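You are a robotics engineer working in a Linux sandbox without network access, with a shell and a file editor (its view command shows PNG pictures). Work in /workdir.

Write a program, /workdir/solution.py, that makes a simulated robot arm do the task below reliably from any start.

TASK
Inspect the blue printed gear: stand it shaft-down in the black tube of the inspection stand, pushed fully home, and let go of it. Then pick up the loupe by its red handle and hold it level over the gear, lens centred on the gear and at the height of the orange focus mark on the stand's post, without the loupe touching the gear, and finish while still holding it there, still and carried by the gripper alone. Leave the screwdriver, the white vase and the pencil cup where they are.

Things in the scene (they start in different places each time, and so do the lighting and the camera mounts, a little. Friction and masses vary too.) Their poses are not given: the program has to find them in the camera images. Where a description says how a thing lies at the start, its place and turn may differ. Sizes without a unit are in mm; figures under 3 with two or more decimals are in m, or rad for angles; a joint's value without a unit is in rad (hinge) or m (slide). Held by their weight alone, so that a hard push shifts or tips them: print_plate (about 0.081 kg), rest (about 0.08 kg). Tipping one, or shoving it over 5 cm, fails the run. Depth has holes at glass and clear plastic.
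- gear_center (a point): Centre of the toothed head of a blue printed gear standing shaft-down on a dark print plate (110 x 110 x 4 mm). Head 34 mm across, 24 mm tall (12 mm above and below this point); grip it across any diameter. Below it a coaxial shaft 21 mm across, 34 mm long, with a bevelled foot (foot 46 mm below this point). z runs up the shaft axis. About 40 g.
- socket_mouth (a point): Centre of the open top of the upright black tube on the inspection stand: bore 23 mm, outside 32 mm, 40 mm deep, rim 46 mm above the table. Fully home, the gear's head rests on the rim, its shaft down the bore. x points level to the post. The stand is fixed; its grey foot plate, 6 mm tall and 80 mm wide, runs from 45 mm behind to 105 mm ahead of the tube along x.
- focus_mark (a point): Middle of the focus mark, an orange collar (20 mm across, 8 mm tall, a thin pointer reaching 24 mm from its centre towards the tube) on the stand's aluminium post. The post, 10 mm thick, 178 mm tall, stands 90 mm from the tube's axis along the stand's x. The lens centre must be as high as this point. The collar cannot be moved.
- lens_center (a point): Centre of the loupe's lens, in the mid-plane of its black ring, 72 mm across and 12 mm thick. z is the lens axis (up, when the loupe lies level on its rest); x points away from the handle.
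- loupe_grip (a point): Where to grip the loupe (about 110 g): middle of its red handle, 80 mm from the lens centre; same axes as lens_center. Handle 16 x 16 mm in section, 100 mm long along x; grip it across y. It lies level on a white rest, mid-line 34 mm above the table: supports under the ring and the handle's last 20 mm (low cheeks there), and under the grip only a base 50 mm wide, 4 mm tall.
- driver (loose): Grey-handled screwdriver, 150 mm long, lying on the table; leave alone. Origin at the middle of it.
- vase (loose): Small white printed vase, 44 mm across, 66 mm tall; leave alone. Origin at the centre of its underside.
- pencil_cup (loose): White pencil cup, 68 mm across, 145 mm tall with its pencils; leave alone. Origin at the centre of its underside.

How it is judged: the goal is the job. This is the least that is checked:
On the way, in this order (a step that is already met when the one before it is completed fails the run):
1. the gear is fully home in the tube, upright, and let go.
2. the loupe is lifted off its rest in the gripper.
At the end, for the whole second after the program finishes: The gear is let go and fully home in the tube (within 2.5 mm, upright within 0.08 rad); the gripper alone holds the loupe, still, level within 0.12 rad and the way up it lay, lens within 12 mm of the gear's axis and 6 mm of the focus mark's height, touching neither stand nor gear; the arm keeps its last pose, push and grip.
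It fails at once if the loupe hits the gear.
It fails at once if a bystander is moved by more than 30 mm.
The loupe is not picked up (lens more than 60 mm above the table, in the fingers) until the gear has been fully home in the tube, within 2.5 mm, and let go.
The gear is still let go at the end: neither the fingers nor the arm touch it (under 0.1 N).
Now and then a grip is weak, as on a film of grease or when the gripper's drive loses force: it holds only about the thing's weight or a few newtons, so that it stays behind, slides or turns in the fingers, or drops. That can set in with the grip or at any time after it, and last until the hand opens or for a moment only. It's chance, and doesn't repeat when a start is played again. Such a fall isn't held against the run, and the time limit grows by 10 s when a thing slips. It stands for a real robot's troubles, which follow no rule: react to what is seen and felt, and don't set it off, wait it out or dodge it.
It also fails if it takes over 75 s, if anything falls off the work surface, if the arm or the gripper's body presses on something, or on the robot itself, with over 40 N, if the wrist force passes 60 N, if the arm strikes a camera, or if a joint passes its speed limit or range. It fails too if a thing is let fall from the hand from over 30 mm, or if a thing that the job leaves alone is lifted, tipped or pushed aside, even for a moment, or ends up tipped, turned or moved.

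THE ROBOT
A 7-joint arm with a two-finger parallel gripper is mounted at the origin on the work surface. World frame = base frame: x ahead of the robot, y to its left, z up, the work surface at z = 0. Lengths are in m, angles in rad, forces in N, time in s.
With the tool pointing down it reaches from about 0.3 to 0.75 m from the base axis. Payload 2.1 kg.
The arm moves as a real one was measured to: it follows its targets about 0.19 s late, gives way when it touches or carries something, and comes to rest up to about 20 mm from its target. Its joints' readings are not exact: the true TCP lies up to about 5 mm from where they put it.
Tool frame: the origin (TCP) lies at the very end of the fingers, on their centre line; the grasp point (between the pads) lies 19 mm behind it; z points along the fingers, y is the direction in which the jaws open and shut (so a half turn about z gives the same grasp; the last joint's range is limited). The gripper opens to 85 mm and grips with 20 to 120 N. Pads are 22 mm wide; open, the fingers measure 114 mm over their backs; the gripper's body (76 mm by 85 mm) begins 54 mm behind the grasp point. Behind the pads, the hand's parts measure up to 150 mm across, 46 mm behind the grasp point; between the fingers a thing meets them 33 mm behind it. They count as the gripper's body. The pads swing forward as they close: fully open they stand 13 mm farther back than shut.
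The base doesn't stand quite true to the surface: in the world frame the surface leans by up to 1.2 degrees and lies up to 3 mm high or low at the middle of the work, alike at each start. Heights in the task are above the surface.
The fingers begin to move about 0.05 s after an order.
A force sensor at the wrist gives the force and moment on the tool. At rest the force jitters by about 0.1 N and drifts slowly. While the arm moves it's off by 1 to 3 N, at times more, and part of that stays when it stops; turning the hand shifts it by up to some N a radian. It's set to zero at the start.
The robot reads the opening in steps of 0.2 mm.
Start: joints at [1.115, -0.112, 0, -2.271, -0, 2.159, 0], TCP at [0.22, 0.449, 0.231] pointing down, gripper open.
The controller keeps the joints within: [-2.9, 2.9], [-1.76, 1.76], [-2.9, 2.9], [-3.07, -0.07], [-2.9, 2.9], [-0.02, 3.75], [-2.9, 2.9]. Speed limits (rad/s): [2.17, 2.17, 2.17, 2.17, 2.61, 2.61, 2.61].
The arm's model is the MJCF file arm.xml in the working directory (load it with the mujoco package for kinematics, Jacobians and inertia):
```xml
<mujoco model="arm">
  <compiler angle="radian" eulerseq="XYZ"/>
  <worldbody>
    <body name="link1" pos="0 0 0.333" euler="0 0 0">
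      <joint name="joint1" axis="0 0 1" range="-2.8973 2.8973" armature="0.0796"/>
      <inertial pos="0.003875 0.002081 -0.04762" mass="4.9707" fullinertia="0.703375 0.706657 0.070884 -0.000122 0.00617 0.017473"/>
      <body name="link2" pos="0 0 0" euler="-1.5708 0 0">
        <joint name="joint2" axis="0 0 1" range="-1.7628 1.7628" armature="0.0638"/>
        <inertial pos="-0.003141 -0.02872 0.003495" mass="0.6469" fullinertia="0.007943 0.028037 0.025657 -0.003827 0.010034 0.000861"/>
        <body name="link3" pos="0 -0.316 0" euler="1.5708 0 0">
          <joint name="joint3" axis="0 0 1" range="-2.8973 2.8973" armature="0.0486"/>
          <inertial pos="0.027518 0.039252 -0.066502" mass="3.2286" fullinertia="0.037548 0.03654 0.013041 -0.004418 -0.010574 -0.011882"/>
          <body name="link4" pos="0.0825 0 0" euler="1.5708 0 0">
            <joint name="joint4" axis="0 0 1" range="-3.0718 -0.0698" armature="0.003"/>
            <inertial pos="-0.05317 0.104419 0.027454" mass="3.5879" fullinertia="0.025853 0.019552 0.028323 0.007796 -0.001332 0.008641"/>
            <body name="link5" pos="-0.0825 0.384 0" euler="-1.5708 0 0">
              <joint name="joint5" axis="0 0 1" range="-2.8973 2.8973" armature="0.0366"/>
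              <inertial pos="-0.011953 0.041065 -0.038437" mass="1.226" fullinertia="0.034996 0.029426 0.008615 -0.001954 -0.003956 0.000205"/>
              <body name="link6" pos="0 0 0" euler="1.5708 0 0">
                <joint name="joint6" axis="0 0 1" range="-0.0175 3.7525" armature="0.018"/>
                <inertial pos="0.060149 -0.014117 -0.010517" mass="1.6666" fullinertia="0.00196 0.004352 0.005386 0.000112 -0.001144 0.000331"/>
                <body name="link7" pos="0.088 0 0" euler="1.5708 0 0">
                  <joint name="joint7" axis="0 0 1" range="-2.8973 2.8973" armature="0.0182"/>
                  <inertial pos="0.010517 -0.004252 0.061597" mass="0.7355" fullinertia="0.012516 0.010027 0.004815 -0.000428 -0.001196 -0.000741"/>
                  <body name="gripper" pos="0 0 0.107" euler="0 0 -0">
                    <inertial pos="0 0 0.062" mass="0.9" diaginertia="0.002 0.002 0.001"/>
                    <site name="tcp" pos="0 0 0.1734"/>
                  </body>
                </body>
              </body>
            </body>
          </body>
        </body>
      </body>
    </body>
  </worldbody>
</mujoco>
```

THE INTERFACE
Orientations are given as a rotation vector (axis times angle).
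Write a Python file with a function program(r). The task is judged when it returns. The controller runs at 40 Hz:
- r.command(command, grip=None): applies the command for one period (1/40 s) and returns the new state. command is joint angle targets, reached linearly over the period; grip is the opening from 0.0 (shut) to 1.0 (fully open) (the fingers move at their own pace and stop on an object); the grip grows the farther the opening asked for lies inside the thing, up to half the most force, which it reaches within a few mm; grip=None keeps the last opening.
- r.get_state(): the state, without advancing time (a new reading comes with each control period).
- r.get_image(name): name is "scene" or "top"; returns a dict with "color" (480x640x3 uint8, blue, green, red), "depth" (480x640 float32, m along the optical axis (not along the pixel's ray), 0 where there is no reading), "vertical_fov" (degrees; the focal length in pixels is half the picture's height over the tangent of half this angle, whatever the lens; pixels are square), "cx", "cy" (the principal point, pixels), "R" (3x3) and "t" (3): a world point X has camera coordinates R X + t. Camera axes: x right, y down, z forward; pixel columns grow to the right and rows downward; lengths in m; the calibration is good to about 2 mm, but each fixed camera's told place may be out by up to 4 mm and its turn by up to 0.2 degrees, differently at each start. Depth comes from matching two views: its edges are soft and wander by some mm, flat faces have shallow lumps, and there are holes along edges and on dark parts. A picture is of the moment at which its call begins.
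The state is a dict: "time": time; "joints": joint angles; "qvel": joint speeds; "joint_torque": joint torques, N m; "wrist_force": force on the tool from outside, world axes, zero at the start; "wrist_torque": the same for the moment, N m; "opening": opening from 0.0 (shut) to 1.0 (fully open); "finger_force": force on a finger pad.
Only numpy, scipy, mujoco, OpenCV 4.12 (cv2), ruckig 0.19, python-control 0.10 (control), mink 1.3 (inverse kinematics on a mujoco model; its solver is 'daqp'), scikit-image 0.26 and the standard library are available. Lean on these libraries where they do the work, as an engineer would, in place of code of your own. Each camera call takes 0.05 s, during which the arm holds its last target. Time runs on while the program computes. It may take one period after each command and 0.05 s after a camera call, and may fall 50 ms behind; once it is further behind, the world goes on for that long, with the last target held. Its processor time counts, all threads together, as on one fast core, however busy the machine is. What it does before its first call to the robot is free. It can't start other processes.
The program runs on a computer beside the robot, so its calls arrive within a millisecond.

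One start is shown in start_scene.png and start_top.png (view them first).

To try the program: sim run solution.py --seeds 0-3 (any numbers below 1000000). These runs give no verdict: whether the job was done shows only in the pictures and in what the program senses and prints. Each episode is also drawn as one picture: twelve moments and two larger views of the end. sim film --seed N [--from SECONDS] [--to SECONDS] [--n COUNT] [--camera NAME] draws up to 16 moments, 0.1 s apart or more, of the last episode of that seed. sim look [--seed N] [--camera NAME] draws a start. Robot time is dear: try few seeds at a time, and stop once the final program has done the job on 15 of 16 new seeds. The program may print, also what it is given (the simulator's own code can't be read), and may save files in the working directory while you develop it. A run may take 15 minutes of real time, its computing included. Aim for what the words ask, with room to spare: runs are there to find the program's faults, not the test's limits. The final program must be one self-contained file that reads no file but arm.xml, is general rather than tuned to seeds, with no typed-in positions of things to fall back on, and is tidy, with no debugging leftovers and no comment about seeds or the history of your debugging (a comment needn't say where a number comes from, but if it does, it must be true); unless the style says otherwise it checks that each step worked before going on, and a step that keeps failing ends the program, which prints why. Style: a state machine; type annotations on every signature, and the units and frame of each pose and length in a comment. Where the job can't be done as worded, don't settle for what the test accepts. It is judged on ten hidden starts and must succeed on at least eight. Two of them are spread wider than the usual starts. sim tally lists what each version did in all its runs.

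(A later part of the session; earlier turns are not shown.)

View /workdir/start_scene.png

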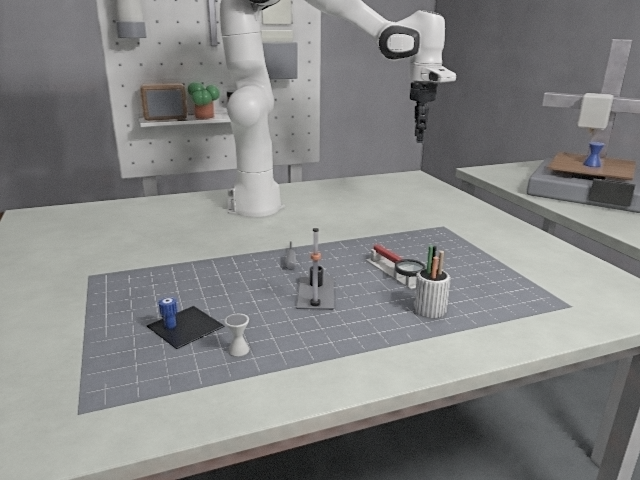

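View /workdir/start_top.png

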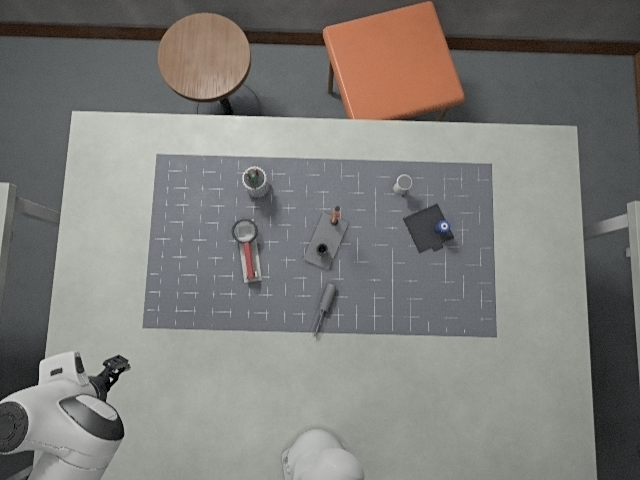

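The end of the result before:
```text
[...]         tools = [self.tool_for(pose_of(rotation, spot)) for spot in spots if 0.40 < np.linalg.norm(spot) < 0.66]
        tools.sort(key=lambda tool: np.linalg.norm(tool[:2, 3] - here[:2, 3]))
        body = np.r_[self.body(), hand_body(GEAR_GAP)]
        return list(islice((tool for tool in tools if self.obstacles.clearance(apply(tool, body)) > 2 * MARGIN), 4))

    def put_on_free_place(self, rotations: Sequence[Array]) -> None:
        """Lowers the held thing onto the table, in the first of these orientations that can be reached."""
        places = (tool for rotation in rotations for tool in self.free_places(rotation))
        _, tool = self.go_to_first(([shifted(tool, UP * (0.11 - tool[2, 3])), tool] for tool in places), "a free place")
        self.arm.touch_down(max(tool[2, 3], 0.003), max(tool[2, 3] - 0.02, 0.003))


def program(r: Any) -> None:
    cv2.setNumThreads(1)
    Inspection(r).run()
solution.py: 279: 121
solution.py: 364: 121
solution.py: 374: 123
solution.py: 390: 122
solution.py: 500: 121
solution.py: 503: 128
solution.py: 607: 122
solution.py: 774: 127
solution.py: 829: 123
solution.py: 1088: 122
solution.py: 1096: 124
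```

```bash
cd /workdir; wc -l src/* solution.py; grep -oE '^\s*(def|class) \w+' solution.py | sort | uniq -d; sed -n 330,760p solution.py
```

```bash
cd /workdir; sed -n 760,1025p solution.py
```

```text
   137 src/a_head.py
   387 src/b_vision.py
   243 src/c_arm.py
    91 src/d_plan.py
   451 src/e_task.py
    25 src/z_dev.py
  1302 solution.py
  2636 total
        def cost
    def __init__
    """
    total = 0.0
    for view in views:
        hulls = [cv2.convexHull(view.camera.project(apply(pose, part.points)).astype(np.float32))[:, 0]
                 for part in parts]
        score = length = 0.0
        for part, hull in zip(parts, hulls):
            edges = np.roll(hull, -1, axis=0) - hull
            sizes = np.linalg.norm(edges, axis=1) + 1e-6
            counts = np.ceil(sizes / 1.5).astype(int)
            index = np.repeat(np.arange(len(hull)), counts)
            along = (np.arange(len(index)) - (np.cumsum(counts) - counts)[index] + 0.5) / counts[index]
            points = hull[index] + edges[index] * along[:, None]
            outward = (edges[:, ::-1] * [1.0, -1.0] / sizes[:, None])[index] * min(reach, part.max_reach)
            inside, outside = view.sample(part.colour, np.stack([points - outward, points + outward]))
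            weights = (sizes / counts)[index]
            columns, rows = np.clip(np.rint(points).astype(int), 0, np.array(view.clear.shape[::-1]) - 1).T
            weights *= view.clear[rows, columns]
            if part.open_top:
                upward = np.diff(view.camera.project(apply(pose, np.array([0.0 * UP, 0.05 * UP]))), axis=0)[0]
                weights *= outward @ unit(upward) < 0.3 * np.linalg.norm(outward, axis=1)
            score += np.tanh((inside - outside) / part.contrast) @ weights
            length += weights.sum()
        total += score / max(length, 10.0)
    return total / len(views)


def refine(views: Sequence[View], parts: Sequence[Part], pose: Array, shifts: Sequence[Array],
           turns: Sequence[Array] = (), reaches: Sequence[float] = (2.5, 1.0),
           pivot: Array | None = None) -> tuple[Array, float]:
    """Best pose near the given one and its score, moving only along shifts and about turns (unit vectors).

    The turns are about the pivot (m), or else about the thing's origin.
    """
    steps = np.array([np.r_[axis * 0.001, 0, 0, 0] for axis in shifts] + [np.r_[0, 0, 0, axis * 0.02] for axis in turns])

    def moved(x: Array) -> Array:
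        step = x @ steps
        return shifted(pivoted(pose, pose[:3, 3] if pivot is None else pivot, step[3:]), step[:3])

    x = np.zeros(len(steps))
    for reach in reaches:
        simplex = x + np.r_[np.zeros((1, len(x))), np.eye(len(x)) * 1.5 * reach]
        result = minimize(lambda v: -outline_score(views, parts, moved(v), reach), x, method="Nelder-Mead",
                          options={"initial_simplex": simplex, "xatol": 0.1 * reach, "fatol": 0.01, "maxfev": 40 * len(x)})
        x = result.x
    return moved(x), -float(result.fun)


LEVEL_AXES = (np.array([1.0, 0.0, 0.0]), np.array([0.0, 1.0, 0.0]))
ALL_AXES = (*LEVEL_AXES, UP)


@dataclass
class Stand:
    mouth: Array  # m, centre of the tube's open top
    mark: Array  # m, middle of the focus mark

    def block_post(self, view: View) -> None:
        view.clear &= ~view.region(cylinder(0.008, 0.0, POST_HEIGHT + 0.003) + self.mark * [1, 1, 0])
        view.clear &= ~view.region(cylinder(COLLAR_RADIUS + 0.003, -COLLAR_HALF - 0.002, COLLAR_HALF + 0.002) + self.mark)


def find_stand(top: View, scene: View) -> Stand:
    """The stand is the low dark stub that has an orange collar POST_DISTANCE away from it."""
    cloud = top.cloud()
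    height = np.nan_to_num(cloud[..., 2]).astype(np.float32)
    stub = np.tanh(spots(height, 3.0).clip(0.0) / 0.010) * np.tanh(spots(top.maps["dark"], 3.0).clip(0.0) / 0.2)
    stub[~in_work_area(cloud) | (height > RIM_HEIGHT + 0.01)] = 0.0
    rows, columns = np.nonzero((stub > 0) & (stub == ndimage.maximum_filter(stub, 11)))
    angles, heights = np.meshgrid(np.arange(0.0, 2 * np.pi, 0.025), np.arange(HOME_HEIGHT + 0.02, POST_HEIGHT, 0.002))
    ring = np.c_[POST_DISTANCE * np.cos(angles.ravel()), POST_DISTANCE * np.sin(angles.ravel()), heights.ravel()]
    oranges = [spots(view.maps["orange"], 2.0) for view in (top, scene)]
    best, stand = 0.0, None
    for i in np.argsort(-stub[rows, columns])[:6]:
        foot = top.camera.at_height(np.array([columns[i], rows[i]]), RIM_HEIGHT * 0.7) * [1, 1, 0]
        tube, tube_score = refine((top, scene), TUBE, pose_of(np.eye(3), foot), LEVEL_AXES)
        places = tube[:3, 3] + ring
        orange = np.min([ndimage.map_coordinates(image, view.camera.project(places)[:, ::-1].T, order=1)
                         for view, image in zip((top, scene), oranges)], axis=0)
        if tube_score > 0.15 and orange.max() > 0.02 and tube_score * orange.max() > best:
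            best, stand = tube_score * orange.max(), Stand(tube[:3, 3] + RIM_HEIGHT * UP, places[orange.argmax()])
    if stand is None:
        raise StepFailed("the inspection stand was not found")
    across = unit(np.cross(UP, stand.mark - stand.mouth))
    stand.mark = refine((top, scene), COLLAR, pose_of(np.eye(3), stand.mark), (across, UP))[0][:3, 3]
    stand.block_post(scene)
    tube = pose_of(np.eye(3), stand.mouth * [1, 1, 0])
    stand.mouth = refine((top, scene), TUBE, tube, LEVEL_AXES, reaches=(1.0,))[0][:3, 3] + RIM_HEIGHT * UP
    return stand


def best_guesses(views: Sequence[View], parts: Sequence[Part], guesses: Sequence[Array], count: int) -> list[Array]:
    return sorted(guesses, key=lambda pose: -outline_score(views, parts, pose, 2.5))[:count]


def find_gear(top: View, scene: View, floors: Sequence[float]) -> Array:
    """Pose of the gear (origin at the head's centre, z up its shaft), lying or standing at a floor's height (m)."""
    views, pixels = (top, scene), top.blob("blue", 0.12)
    if len(pixels) < 20:
        raise StepFailed("the gear was not found")
    middle = pixels.mean(axis=0)
    height = np.nanpercentile(top.cloud()[pixels[:, 1], pixels[:, 0], 2], 85)
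    fits = []
    if height > 0.043:
        for floor in floors:
            standing = pose_of(np.eye(3), top.camera.at_height(middle, floor + FOOT_DROP))
            guesses = [shifted(standing, offset) for offset in box([-0.008, -0.008, 0.0], [0.008, 0.008, 0.0], 0.004)]
            fits.append(refine(views, GEAR, best_guesses(views, GEAR, guesses, 1)[0], LEVEL_AXES))
    else:
        lying = [pose_of(turn_onto(UP, axis), top.camera.at_height(middle, HEAD_RADIUS + 0.002) + 0.010 * axis)
                 for axis in map(heading, np.arange(0.0, 2 * np.pi, np.pi / 8))]
        for guess in best_guesses(views, GEAR, lying, 3):
            pose = refine(views, GEAR, guess, LEVEL_AXES, (UP,))[0]
            fits.append(refine(views, GEAR, pose, ALL_AXES, (UP, unit(np.cross(UP, pose[:3, 2]))), (1.0,)))
    upturned = pose_of(np.diag([1.0, -1.0, -1.0]), top.camera.at_height(middle, HEAD_HALF + 0.002))
    fits.append(refine(views, GEAR, upturned, LEVEL_AXES))
    pose, score = max(fits, key=lambda fit: fit[1])
    if score < GEAR_SEEN:
        raise StepFailed("the gear is not seen clearly")
    return pose


def find_loupe(top: View, scene: View, handled: bool) -> Array:
    """Pose of the loupe (origin at the lens centre, x away from the handle).

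    Once it has been handled it may lie on the table or lean on something; until then it is level on its rest.
    """
    views, pixels = (top, scene), top.blob("red", 0.2)
    if len(pixels) < 40:
        raise StepFailed("the loupe was not found")
    fits = []
    for height in (REST_HEIGHT, HANDLE_HALF) if handled else (REST_HEIGHT,):
        points = np.array([top.camera.at_height(pixel, height) for pixel in pixels.astype(float)])
        middle = points.mean(axis=0)
        along = np.linalg.svd(points - middle, full_matrices=False)[2][0]
        guesses = [pose_of(np.c_[x, np.cross(UP, x), UP], middle + x * (RING_RADIUS + HANDLE_END) / 2)
                   for x in (along, -along)]
        fits.append(refine(views, LOUPE, best_guesses(views, LOUPE, guesses, 1)[0], LEVEL_AXES, (UP,)))
    pose, score = max(fits, key=lambda fit: fit[1])
    if handled:
        guesses = [pivoted(level, level[:3, 3] - GRIP_DISTANCE * level[:3, 0], level[:3, 1] * angle)
                   for level, _ in fits for angle in (-0.3, -0.15, 0.15, 0.3)]
        leaning = max((refine(views, LOUPE, guess, ALL_AXES, ALL_AXES)
                       for guess in [pose, *best_guesses(views, LOUPE, guesses, 2)]), key=lambda fit: fit[1])
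        if leaning[1] > score + 0.08:
            pose, score = leaning
    if score < LOUPE_SEEN:
        raise StepFailed("the loupe is not seen clearly")
    return pose


def gear_rise(scene: View, stand: Stand) -> float:
    """How far (m) the gear's head is seen above its seat; infinite if the gear is not in the tube at all."""
    home = pose_of(np.eye(3), stand.mouth + HEAD_HALF * UP)
    guesses = [shifted(home, UP * rise) for rise in np.arange(0.0, 0.04, 0.003)]
    head = refine((scene,), (HEAD, HEAD_DOT), best_guesses((scene,), (HEAD, HEAD_DOT), guesses, 1)[0], (UP,))[0]
    around = scene.region(apply(home, cylinder(0.05, -0.03, 0.05)))
    on_axis = scene.region(apply(head, cylinder(HEAD_RADIUS + 0.005, HOME_HEIGHT - head[2, 3] - 0.017, 0.017)))
    blue = scene.maps["blue"] - np.median(scene.maps["blue"][around])
    peak = np.percentile(blue[on_axis], 97)
    gear = around & (blue > peak / 2)
    return float(head[2, 3] - HOME_HEIGHT) if peak > 0.04 and np.mean(on_axis[gear]) > 0.85 else np.inf


def find_held_gear(scene: View, expected: Array, tool: Array) -> tuple[Array, float]:
    """Pose and score of the gear, which may have slid up or down between the pads or turned about them."""
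    pads, jaws, across = expected[:3, 3], tool[:3, 1], scene.camera.across(expected[:3, 3])
    # The jaws shift the gear along themselves as they centre it, so that is where an error is likely.
    sideways = unit(jaws * [1, 1, 0]) if abs(jaws @ across) > 0.6 else across
    shifts = [UP * slide + sideways * side for slide in np.arange(-0.016, 0.033, 0.008) for side in (-0.006, 0.0, 0.006)]
    guess = best_guesses((scene,), RAISED_GEAR, [shifted(expected, shift) for shift in shifts], 1)[0]
    straight = refine((scene,), RAISED_GEAR, guess, (sideways, UP))
    guesses = [shifted(pivoted(expected, pads, jaws * angle), shift) for angle in np.arange(-1.2, 1.3, 0.3) for shift in shifts]
    turned = max((refine((scene,), RAISED_GEAR, guess, (sideways, UP), (jaws,))
                  for guess in [straight[0], *best_guesses((scene,), RAISED_GEAR, guesses, 2)]), key=lambda fit: fit[1])
    # A small turn hardly changes the outline, so a turn has to fit clearly better to be believed.
    return turned if turned[1] > straight[1] + 0.04 else straight


def find_held_loupe(scene: View, expected: Array, tool: Array) -> tuple[Array, float]:
    """Pose and score of the loupe, which its weight may have turned about the pads."""
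    pads = tool[:3, 3] - 0.012 * tool[:3, 2] - 0.004 * expected[:3, 0]  # m; it tips about the pads' rear half
    jaws, sideways = tool[:3, 1], scene.camera.across(expected[:3, 3])
    dip = unit(np.cross(UP, expected[:3, 0])) @ jaws * jaws
    guesses = [shifted(pivoted(expected, pads, dip * angle), sideways * side)
               for angle in np.arange(-0.12, 1.5, 0.06) for side in (-0.004, 0.0, 0.004)]
    return max((refine((scene,), LOUPE, guess, (sideways,), (jaws,), pivot=pads)
                for guess in [expected, *best_guesses((scene,), LOUPE, guesses, 2)]), key=lambda fit: fit[1])


# ---------------------------------------------------------------- the arm

PERIOD = 0.025  # s
MAX_OPENING = 0.085  # m
FLANGE_TO_TCP = 0.1734  # m
# The arm acts as springs and dampers at the joints and at the flange, with dry friction in
# the joints. These figures were fitted to its response in free motion.
JOINT_SPRING = np.array([40.0, 30.0, 50.0, 25.0, 35.0, 25.0, 10.0])  # N m / rad
JOINT_DAMPER = np.array([4.0, 6.0, 5.0, 5.0, 3.0, 2.0, 1.0])  # N m s / rad
FLANGE_SPRING = np.repeat([400.0, 15.0], 3)  # N / m, N m / rad
FLANGE_DAMPER = np.repeat([37.0, 2.0], 3)  # N s / m, N m s / rad
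JOINT_FRICTION = np.array([0.9, 1.05, 0.83, 0.95, 0.8, 0.72, 0.54])  # N m
DELAY_PERIODS = 3
JOINT_SPEED_CAP = 1.5  # rad/s
BUMP_FORCE = 18.0  # N


class Arm:
    """Makes the TCP follow poses in the table frame, cancelling the arm's lag, sag and friction."""

    def __init__(self, robot: Any) -> None:
        self.model = mujoco.MjModel.from_xml_path("arm.xml")
        self.model.jnt_range[5, 1] = 3.1  # rad; at pi the wrist is singular
        self.data = mujoco.MjData(self.model)
        self.reach = mink.FrameTask("tcp", "site", position_cost=1.0, orientation_cost=0.3)
        self.elbow = mink.PostureTask(self.model, cost=np.eye(7)[2] * 0.01, gain=0.05)
        self.elbow.set_target(np.zeros(7))
        self.limits = [mink.ConfigurationLimit(self.model, min_distance_from_limits=0.08)]
        self.robot = robot
        self.state = robot.get_state()
        self.plan = mink.Configuration(self.model, np.array(self.state["joints"]))
        self.table = np.eye(4)  # pose of the table frame in the base frame
        self.history = deque([self.plan.q] * (DELAY_PERIODS + 1), DELAY_PERIODS + 1)  # planned joints, rad
        self.speed = np.zeros(7)  # planned, rad/s
        self.trim = np.zeros(7)  # integral term, N m
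        self.gap = MAX_OPENING  # m, opening asked for
        self.watch: Callable[[], None] | None = None  # called after each period

    def pose_at(self, joints: Array) -> Array:
        self.data.qpos[:] = joints
        mujoco.mj_kinematics(self.model, self.data)
        return np.linalg.inv(self.table) @ pose_of(self.data.site_xmat[0].reshape(3, 3), self.data.site_xpos[0])

    @property
    def pose(self) -> Array:
        """Of the tool, by the joints' readings."""
        return self.pose_at(self.state["joints"])

    @property
    def target(self) -> Array:
        """Pose last asked of the tool."""
        return self.pose_at(self.plan.q)

    @property
    def time(self) -> float:
        return float(self.state["time"])

    @property
    def opening(self) -> float:
        """m between the pads."""
        return float(self.state["opening"]) * MAX_OPENING

    @property
    def force(self) -> Array:
        """N on the tool."""
        return self.table[:3, :3].T @ self.state["wrist_force"]

    def solve(self, plan: mink.Configuration, pose: Array, max_step: float) -> None:
        """Moves the plan towards the pose by at most max_step (rad) in any joint."""
        self.reach.set_target(mink.SE3.from_matrix(self.table @ pose))
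        # The elbow is kept up, except with the hand aslant, when the wrist needs its help.
        tasks = [self.reach, self.elbow] if pose[2, 2] < -0.95 else [self.reach]
        step = mink.solve_ik(plan, tasks, 1.0, "daqp", damping=1e-5, limits=self.limits)
        plan.integrate_inplace(step, min(1.0, max_step / (np.abs(step).max() + 1e-12)))

    def rehearse(self, poses: Sequence[Array], spare: float = 0.0) -> float:
        """Largest joint step (rad) in going through these closely spaced poses.

        Infinite if the arm cannot, or would end up with less than spare (rad) left in a joint's range.
        """
        plan, largest = mink.Configuration(self.model, self.plan.q), 1e-4
        for pose in poses:
            before = plan.q
            for _ in range(2):
                self.solve(plan, pose, 0.2)
            reached = self.pose_at(plan.q)
            if np.linalg.norm(reached[:3, 3] - pose[:3, 3]) > 0.003 or np.linalg.norm(turn_between(reached, pose)) > 0.02:
                return np.inf
            largest = max(largest, np.abs(plan.q - before).max())
        return largest if np.abs(self.model.jnt_range.T - plan.q).min() > spare else np.inf

    def step(self, pose: Array, learn: bool = True, push: Array | None = None) -> None:
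        """Heads for the pose for one period. In contact learn must be off, or the force would grow.

        With a push (a force, N) the tool exerts that force and leaves its height free.
        """
        if push is not None:
            pose = shifted(pose, UP * (self.pose[2, 3] - pose[2, 3]))
        self.solve(self.plan, pose, JOINT_SPEED_CAP * PERIOD)
        joints = self.plan.q
        speed = (joints - self.history[-1]) / PERIOD
        error = self.history[0] - self.state["joints"]
        self.history.append(joints)

        tool = self.table @ self.pose_at(joints)
        mujoco.mj_comPos(self.model, self.data)
        mujoco.mj_crb(self.model, self.data)
        jacobian, effort = np.zeros((6, 7)), np.zeros(7)
        mujoco.mj_jacSite(self.model, self.data, jacobian[:3], jacobian[3:], 0)
        if push is None:
            mujoco.mj_mulM(self.model, self.data, effort, np.clip((speed - self.speed) / PERIOD, -6.0, 6.0))
        else:
            effort = push @ jacobian[:3]
            sideways = np.eye(7) - np.outer(np.linalg.pinv(jacobian)[:, 2], jacobian[2])
            speed, error = sideways @ speed, sideways @ error
        self.speed = speed
        jacobian[:3] += np.cross(jacobian[3:].T, -FLANGE_TO_TCP * tool[:3, 2]).T
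        spring = np.diag(JOINT_SPRING) + jacobian.T * FLANGE_SPRING @ jacobian
        damper = np.diag(JOINT_DAMPER) + jacobian.T * FLANGE_DAMPER @ jacobian

        if learn:
            self.trim += 2.0 * PERIOD * spring @ np.clip(error, -0.01, 0.01)
            self.trim = np.clip(self.trim, -2.5, 2.5)
        friction = 0.8 * JOINT_FRICTION * np.tanh(speed / 0.004 + error / 0.0007)
        torque = effort + damper @ speed + friction + self.trim + 0.5 * spring @ error
        command = np.clip(joints + np.linalg.solve(spring, torque), *self.model.jnt_range.T)
        self.state = self.robot.command(command, self.gap / MAX_OPENING)
        if self.watch:
            self.watch()

    def move(self, goal: Array, speed: float = 0.35, until: Callable[[], bool] | None = None) -> bool:
        """Straight to the goal at up to speed (m/s). False if until() stopped it on the way."""
        start, zero = self.target, self.force
        distance = max(np.linalg.norm(goal[:3, 3] - start[:3, 3]), 1e-4)
        angle = max(np.linalg.norm(turn_between(start, goal)), 1e-4)
        poses = stations([start, goal])
        sweep = self.rehearse(poses) * len(poses)
        if sweep == np.inf:
            raise StepFailed("the arm cannot reach that far")
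        request, path = InputParameter(1), Trajectory(1)
        request.current_position, request.target_position = [0.0], [1.0]
        request.max_velocity = [min(speed / distance, 1.0 / angle, 0.8 * JOINT_SPEED_CAP / sweep)]
        request.max_acceleration = [min(0.9 / distance, 2.5 / angle, 4.0 / sweep)]
        request.max_jerk = [min(5.0 / distance, 15.0 / angle)]
        Ruckig(1).calculate(request, path)
        for t in np.arange(PERIOD, path.duration + PERIOD, PERIOD):
            self.step(between(start, goal, path.at_time(min(t, path.duration))[0][0]))
            if until and until():
                return False
            if np.linalg.norm(self.force - zero) > BUMP_FORCE:
                self.relax()
                stuck, back = self.target, min(1.0, 0.01 / distance, 0.05 / angle)
                for share in np.linspace(0.0, back, 16):
                    self.step(between(stuck, start, share))
                raise StepFailed("the arm bumped into something")
        return True

    def brake(self) -> None:
        """Brings a move that was cut short to a gentle stop."""
        for _ in range(10):
            self.step(self.pose_at(self.plan.q + 0.75 * self.speed * PERIOD))

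    def hold(self, duration: float, learn: bool = True) -> Array:
        """Keeps the target for duration (s) and returns the mean force (N) over that time."""
        target, forces = self.target, []
        for _ in range(round(duration / PERIOD)):
            self.step(target, learn)
            forces.append(self.force)
        return np.mean(forces, axis=0)

    def settle(self, tolerance: float = 0.0006, patience: float = 1.2) -> None:
        """Waits up to patience (s) for the TCP to rest within tolerance (m) of its target."""
        target, deadline, calm = self.target, self.time + patience, 0
        while calm < 4 and self.time < deadline:
            self.step(target)
            calm = calm + 1 if np.linalg.norm(self.pose[:3, 3] - target[:3, 3]) < tolerance else 0

    def set_gap(self, gap: float, speed: float = 0.12) -> None:
        """Opens or shuts the jaws to gap (m) at speed (m/s), and waits until they have stopped."""
        target, deadline = self.target, self.time + 2.0
        openings = deque([np.inf] * 5, 5)
        self.gap = min(self.gap, self.opening) if gap < self.opening else self.opening
        while self.time < deadline and (self.gap != gap or abs(openings[0] - openings[-1]) > 0.0003):
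            self.gap = float(np.clip(gap, self.gap - speed * PERIOD, self.gap + speed * PERIOD))
            if self.gap < self.opening - 0.015:
                self.gap = gap
            self.step(target, learn=False)
            openings.append(self.opening)

    def relax(self) -> None:
        """Takes the place the tool is at as its target, which ends any push."""
        self.plan.update(np.array(self.state["joints"]))
        self.history.extend([self.plan.q] * len(self.history))
        self.speed = np.zeros(7)

    def touch_down(self, expected: float, lowest: float) -> None:
        """Lowers the TCP until it is held up, slowly from just above the expected height (m) to the lowest (m)."""
        zero = self.hold(0.15)
        for height, speed in ((expected + 0.008, 0.06), (lowest, 0.015)):
            goal = shifted(self.target, UP * min(0.0, height - self.target[2, 3]))
            if not self.move(goal, speed, until=lambda: self.force[2] - zero[2] > 5.0):
                return

    def feel_in(self, entered: float, lowest: float, patience: float) -> bool:
        """Works a held peg down into a hole just below it, pressing lightly.

        While the peg sinks the tool gives way sideways; while it is held up with the TCP above the
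        height entered (m), it slides in a widening spiral. True once it has stopped below that
        height or reached lowest (m), False if it has not within patience (s).
        """
        wanted, spiral_speed, spiral_pitch, spiral_limit = 4.5, 0.012, 0.003, 0.009  # N, m/s, m per turn, m
        zero = self.hold(0.2)
        deadline = self.time + patience
        self.move(shifted(self.target, UP * (entered - self.target[2, 3])), 0.02,
                  until=lambda: np.linalg.norm(self.force - zero) > 1.5)
        centre, level, sank_at = self.target, self.pose[2, 3], self.time
        push, angle, load, height = wanted, 0.0, np.zeros(3), level
        while self.time < deadline:
            load += 0.4 * (self.force - zero - load)
            sinking, height = (height - self.pose[2, 3]) / PERIOD, self.pose[2, 3]
            radius = spiral_pitch * angle / (2 * np.pi)
            if height < level - 0.0004:
                level, sank_at = height, self.time
            stalled = self.time - sank_at > 0.5
            if height < lowest or (stalled and height < entered and load[2] > wanted / 2):
                return True
            if radius > spiral_limit or np.linalg.norm(load[:2]) > 12.0:
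                break
            searching = stalled and height > entered and load[2] > 1.0
            if searching:
                level = max(level, height)
                angle += spiral_speed * PERIOD / max(radius, 0.0015)
                drag = 0.8 * np.clip(load, -2.5, 2.5) * [1, 1, 0]
            else:
                sideways = np.linalg.norm(load[:2])
                centre[:2, 3] += PERIOD * 0.003 * np.clip(sideways - 0.5, 0.0, 3.0) * load[:2] / (sideways + 1e-6)
                drag = np.zeros(3)
            push = np.clip(push + 2.0 * PERIOD * (wanted - load[2] - 200.0 * sinking), 2.0, 12.0)
            self.step(shifted(centre, radius * heading(angle)), learn=searching,
                      push=-drag - UP * max(push - 60.0 * sinking, 1.0))
```

```text
                      push=-drag - UP * max(push - 60.0 * sinking, 1.0))
        return False


# ---------------------------------------------------------------- keeping clear of things

MARGIN = 0.020  # m kept between the hand or its load and other things on the way
TIGHT = 0.004  # m; the least clearance accepted at a place the hand has to go to
CEILING = 0.26  # m, TCP height that clears everything
# Solid bodies as points: m, each in its own frame.
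PALM_AND_WRIST = np.r_[box([-0.020, -0.075, -0.100], [0.020, 0.075, -0.055], 0.025),
                       box([-0.038, -0.043, -0.175], [0.038, 0.043, -0.073], 0.03),
                       cylinder(0.09, -0.240, -0.185)[::2], cylinder(0.06, -0.400, -0.320)[::2]]
GEAR_BODY = np.concatenate([part.points[::4] for part in GEAR])
LOUPE_BODY = np.r_[LOUPE[0].points[::2], box([-HANDLE_END, -HANDLE_HALF, -HANDLE_HALF], [0.0, HANDLE_HALF, HANDLE_HALF], 0.02)]
SWUNG_LOUPE = np.concatenate([apply(pivoted(np.eye(4), np.array([-GRIP_DISTANCE, 0.0, 0.0]), np.array([0.0, dip, 0.0])),
                                    LOUPE_BODY) for dip in (0.0, 0.35, 0.7)])  # where a weakly held loupe may get to
NOTHING = np.empty((0, 3))


def hand_body(gap: float) -> Array:
    """Points (m, tool frame) of the hand with its jaws gap (m) apart."""
    finger = box([-0.011, gap / 2, -0.045], [0.011, gap / 2 + 0.015, 0.0], 0.015)
    return np.r_[finger, finger * [1, -1, 1], PALM_AND_WRIST]


class Obstacles:
    """What stands on the table, as points (m)."""

    def __init__(self, points: Array) -> None:
        self.points = points
        self.tree = cKDTree(points)

    @staticmethod
    def seen(top: View, stand: Stand) -> Obstacles:
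        """Everything the top camera sees raised, taken to be solid down to the table."""
        cell, tallest = 0.007, 0.150  # m; thin tall things such as pencils read too low in depth
        tops = top.cloud().reshape(-1, 3)
        tops = tops[in_work_area(tops) & (tops[:, 2] > 0.014) & (tops[:, 2] < POST_HEIGHT)]
        tops = tops[cKDTree(tops).query_ball_point(tops, 0.008, return_length=True) > 5]
        tops[tops[:, 2] > 0.085, 2] = tallest
        post = box([-0.007, -0.007, POST_HEIGHT], [0.007, 0.007, POST_HEIGHT]) + stand.mark * [1, 1, 0]
        pointer = stand.mark + 0.024 * unit((stand.mouth - stand.mark) * [1, 1, 0])
        tube = cylinder(TUBE_RADIUS, 0.0, 0.0) + stand.mouth
        cells = np.unique(np.round(np.r_[tops, post, tube, [pointer]] / cell).astype(int), axis=0)
        columns = [np.c_[cells[cells[:, 2] >= k, :2], np.full(np.sum(cells[:, 2] >= k), k)]
                   for k in range(1, cells[:, 2].max() + 1)]
        return Obstacles(np.unique(np.concatenate(columns), axis=0) * cell)

    def without(self, body: Array, reach: float) -> Obstacles:
        """Leaves out what lies within reach (m) of the body's points, seen from above."""
        return Obstacles(self.points[cKDTree(body[:, :2]).query(self.points[:, :2])[0] > reach])

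    def clearance(self, points: Array) -> float:
        """Least distance (m) from the points to an obstacle, up to three margins."""
        return float(min(self.tree.query(points, distance_upper_bound=3 * MARGIN)[0].min(), 3 * MARGIN))


def hand_pose(fingers: Array, jaws: Array, tcp: Array) -> Array:
    """Tool pose from the unit directions of its fingers and jaws and the place (m) of its TCP."""
    return pose_of(np.c_[np.cross(jaws, fingers), jaws, fingers], tcp)


def ready_pose(towards: Array, radius: float, height: float) -> Array:
    """Tool pose, pointing down with the last joint centred, at radius (m) from the base towards a point (m)."""
    outward = unit(towards * [1, 1, 0])
    return hand_pose(-UP, np.cross(outward, UP), radius * outward + height * UP)


def find_route(arm: Arm, obstacles: Obstacles, body: Array, goal: Array, then: Sequence[Array] = ()) -> list[Array] | None:
    """Tool poses leading to the goal that keep the body (m, tool frame) clear, lowest routes first.

    The arm must also be able to go on from the goal through the poses in then.
    """
    start = arm.target
    at_start, at_goal = (obstacles.clearance(apply(pose, body)) for pose in (start, goal))
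    if at_goal < TIGHT or any(apply(pose, PALM_AND_WRIST)[:, 2].min() < MARGIN / 2 for pose in (goal, *then)):
        return None
    margin = min(MARGIN, at_start - 0.003, at_goal - 0.003)
    middle = between(start, goal, 0.5)
    inward = -unit(middle[:3, 3] * [1, 1, 0])
    routes = [[goal], [shifted(middle, 0.06 * inward), goal]]
    for height in (0.12, 0.16, 0.21, CEILING):
        raised = [shifted(pose, UP * (height - pose[2, 3])) for pose in (start, goal)]
        routes.append([pose for pose, end in zip(raised, (start, goal)) if end[2, 3] < height] + [goal])
    untwisted = ready_pose(middle[:3, 3], 0.45, CEILING)
    routes.append([raised[0], untwisted, raised[1], goal])
    for route in routes:
        poses = stations([start, *route])
        if (all(obstacles.clearance(apply(pose, body)) >= margin for pose in poses)
                and arm.rehearse(poses + stations([goal, *then]), 0.15) < 0.28):
            return route
    return None


# ---------------------------------------------------------------- the job

class State(Enum):
    SURVEY = auto()
    GRASP_GEAR = auto()
    SHIFT_GEAR = auto()
    CARRY_GEAR = auto()
    SEAT_GEAR = auto()
    RELEASE_GEAR = auto()
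    GRASP_LOUPE = auto()
    CARRY_LOUPE = auto()
    FOCUS_LOUPE = auto()
    SET_DOWN = auto()
    LOOK_AGAIN = auto()
    DONE = auto()


MAX_FAILURES = 5  # of any one state
GEAR_GAP, LOUPE_GAP = 0.066, 0.044  # m, jaws' opening on the way to each
NARROW_GAP = 0.054  # m, jaws' opening round the gear where room is short
EMPTY = 0.008  # m; jaws closer than this hold nothing
HOVER = 0.012  # m between the gear's foot and the rim before it goes in
MAX_TURN = 0.3  # rad; a thing that has turned further in the fingers is set down and gripped again
FIRM_GRIP = 45.0  # N on a pad; a sound grip has about 60
SEATED = 0.003  # m; the gear counts as home if it is seen no higher above its seat


def backed_off(tool: Array, distance: float) -> Array:
    return shifted(tool, -distance * tool[:3, 2])


def crowding(clearance: float) -> float:
    """Cost of a pose with this clearance (m), on the scale of a turn of the hand in rad."""
    return 300.0 * max(0.0, MARGIN - clearance)


def in_mm(length: Array | float) -> str:
    return f"{np.round(length * 1000, 1)} mm"


class Inspection:
    """The state machine: each state is a method that returns the next state or raises StepFailed."""

    stand: Stand
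    obstacles: Obstacles
    gear: Array  # pose, as last seen on the table
    loupe: Array  # pose, as last seen on the table
    held: Array  # pose, in the tool frame, of the thing in the hand
    gripped: Array  # the same, as it was at first
    picked_at: Array  # tool pose at which it was gripped
    aim: Array  # pose it is being taken to

    def __init__(self, robot: Any) -> None:
        self.robot = robot
        self.arm = Arm(robot)
        self.cameras: dict[str, Camera] = {}
        self.load = NOTHING  # body (m, its own frame) of the thing in the hand
        self.home = self.arm.plan.q  # rad; these joint angles keep the arm out of the cameras' way

    def run(self) -> None:
        steps = {State.SURVEY: self.survey, State.GRASP_GEAR: self.grasp_gear, State.SHIFT_GEAR: self.shift_gear,
                 State.CARRY_GEAR: self.carry_gear, State.SEAT_GEAR: self.seat_gear,
                 State.RELEASE_GEAR: self.release_gear, State.GRASP_LOUPE: self.grasp_loupe,
                 State.CARRY_LOUPE: self.carry_loupe, State.FOCUS_LOUPE: self.focus_loupe,
                 State.SET_DOWN: self.set_down, State.LOOK_AGAIN: self.look_again}
        failures = dict.fromkeys(State, 0)
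        state = State.SURVEY
        while state is not State.DONE:
            self.say(state.name)
            try:
                state = steps[state]()
            except StepFailed as failure:
                self.say(f"{state.name} failed: {failure}")
                self.arm.watch = None
                self.arm.brake()
                failures[state] += 1
                if failures[state] >= MAX_FAILURES:
                    self.say(f"giving up: {state.name} failed {MAX_FAILURES} times, last because {failure}")
                    return
                state = self.after_failure(state, failure)
        self.say("DONE: the gear is home and the loupe is held over it")

    def after_failure(self, state: State, failure: StepFailed) -> State:
        if state in (State.SURVEY, State.LOOK_AGAIN):
            return state
        if isinstance(failure, GripWeakened) and self.arm.opening > EMPTY and self.grip_is_firm():
            return state  # the carrying states look at how the thing now sits in the hand
        return State.SET_DOWN

    # -------- helpers

    def say(self, text: str) -> None:
        print(f"{self.arm.time:5.1f} s  {text}")

    def look(self, name: str, frames: int = 2) -> View:
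        view = make_view([self.robot.get_image(name) for _ in range(frames)], self.cameras.get(name))
        if name == "scene" and self.cameras:
            self.stand.block_post(view)
        return view

    def body(self) -> Array:
        """Points (m, tool frame) of the hand and its load."""
        if not len(self.load):
            return hand_body(self.arm.gap)
        load = SWUNG_LOUPE if self.load is LOUPE_BODY and not self.grip_is_firm() else self.load
        return np.r_[hand_body(self.arm.opening), apply(self.held, load)]

    def tool_for(self, pose: Array) -> Array:
        """Tool pose that puts the held thing at this pose."""
        return pose @ np.linalg.inv(self.held)

    def go_to_first(self, choices: Iterable[Sequence[Array]], what: str) -> Sequence[Array]:
        """Each choice is a tool pose to go to and the poses to follow it. Takes the first that has a route."""
        for choice in choices:
            route = find_route(self.arm, self.obstacles, self.body(), choice[0], choice[1:])
            if route:
                for pose in route:
                    self.arm.move(pose)
                return choice
        raise StepFailed(f"there is no clear way to {what}")

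    def grip(self, thing: Array, body: Array, width: float) -> None:
        """Shuts the jaws on the thing at this pose, width (m) across, again if the grip feels weak."""
        arm = self.arm
        for _ in range(3):
            arm.set_gap(0.0, 0.07)
            self.say(f"the jaws stopped {arm.opening * 1000:.1f} mm apart, with {arm.state['finger_force']:.0f} N")
            if abs(arm.opening - width) > 0.006:
                raise StepFailed("the jaws did not stop at the thing's width")
            if self.grip_is_firm():
                self.load, self.picked_at = body, arm.pose
                self.held = np.linalg.inv(self.picked_at) @ thing
                self.held[1, 3] = 0.0  # the jaws have centred it
                self.gripped = self.held
                return
            arm.set_gap(width + 0.025)
        raise StepFailed("the grip stays weak")

    def grip_is_firm(self) -> bool:
        return bool(self.arm.state["finger_force"] > FIRM_GRIP)

    def watch_holding(self) -> None:
        if self.arm.opening < EMPTY:
            raise StepFailed("it slipped out of the fingers")

    def watch_firm(self) -> None:
        self.watch_holding()
        if not self.grip_is_firm():
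            raise GripWeakened("the grip lost its force")

    def lift_to(self, height: float) -> None:
        """Raises the held thing's origin straight up to at least this height (m)."""
        rise = height - (self.arm.target @ self.held)[2, 3]
        if rise > 0.003:
            self.arm.move(shifted(self.arm.target, rise * UP), 0.15)

    def let_go(self, gap: float) -> None:
        self.arm.watch, self.load = None, NOTHING
        self.arm.relax()
        self.arm.set_gap(gap)

    def see_held(self) -> bool:
        """Updates where the thing sits in the hand. False if the camera cannot make it out."""
        find, least_score = (find_held_gear, GEAR_SEEN) if self.load is GEAR_BODY else (find_held_loupe, LOUPE_SEEN)
        tool = self.arm.pose
        expected = tool @ self.held
        seen, score = find(self.look("scene"), expected, tool)
        if score < least_score:
            self.say("it cannot be made out in the hand")
            return False
        self.held = np.linalg.inv(tool) @ seen
```

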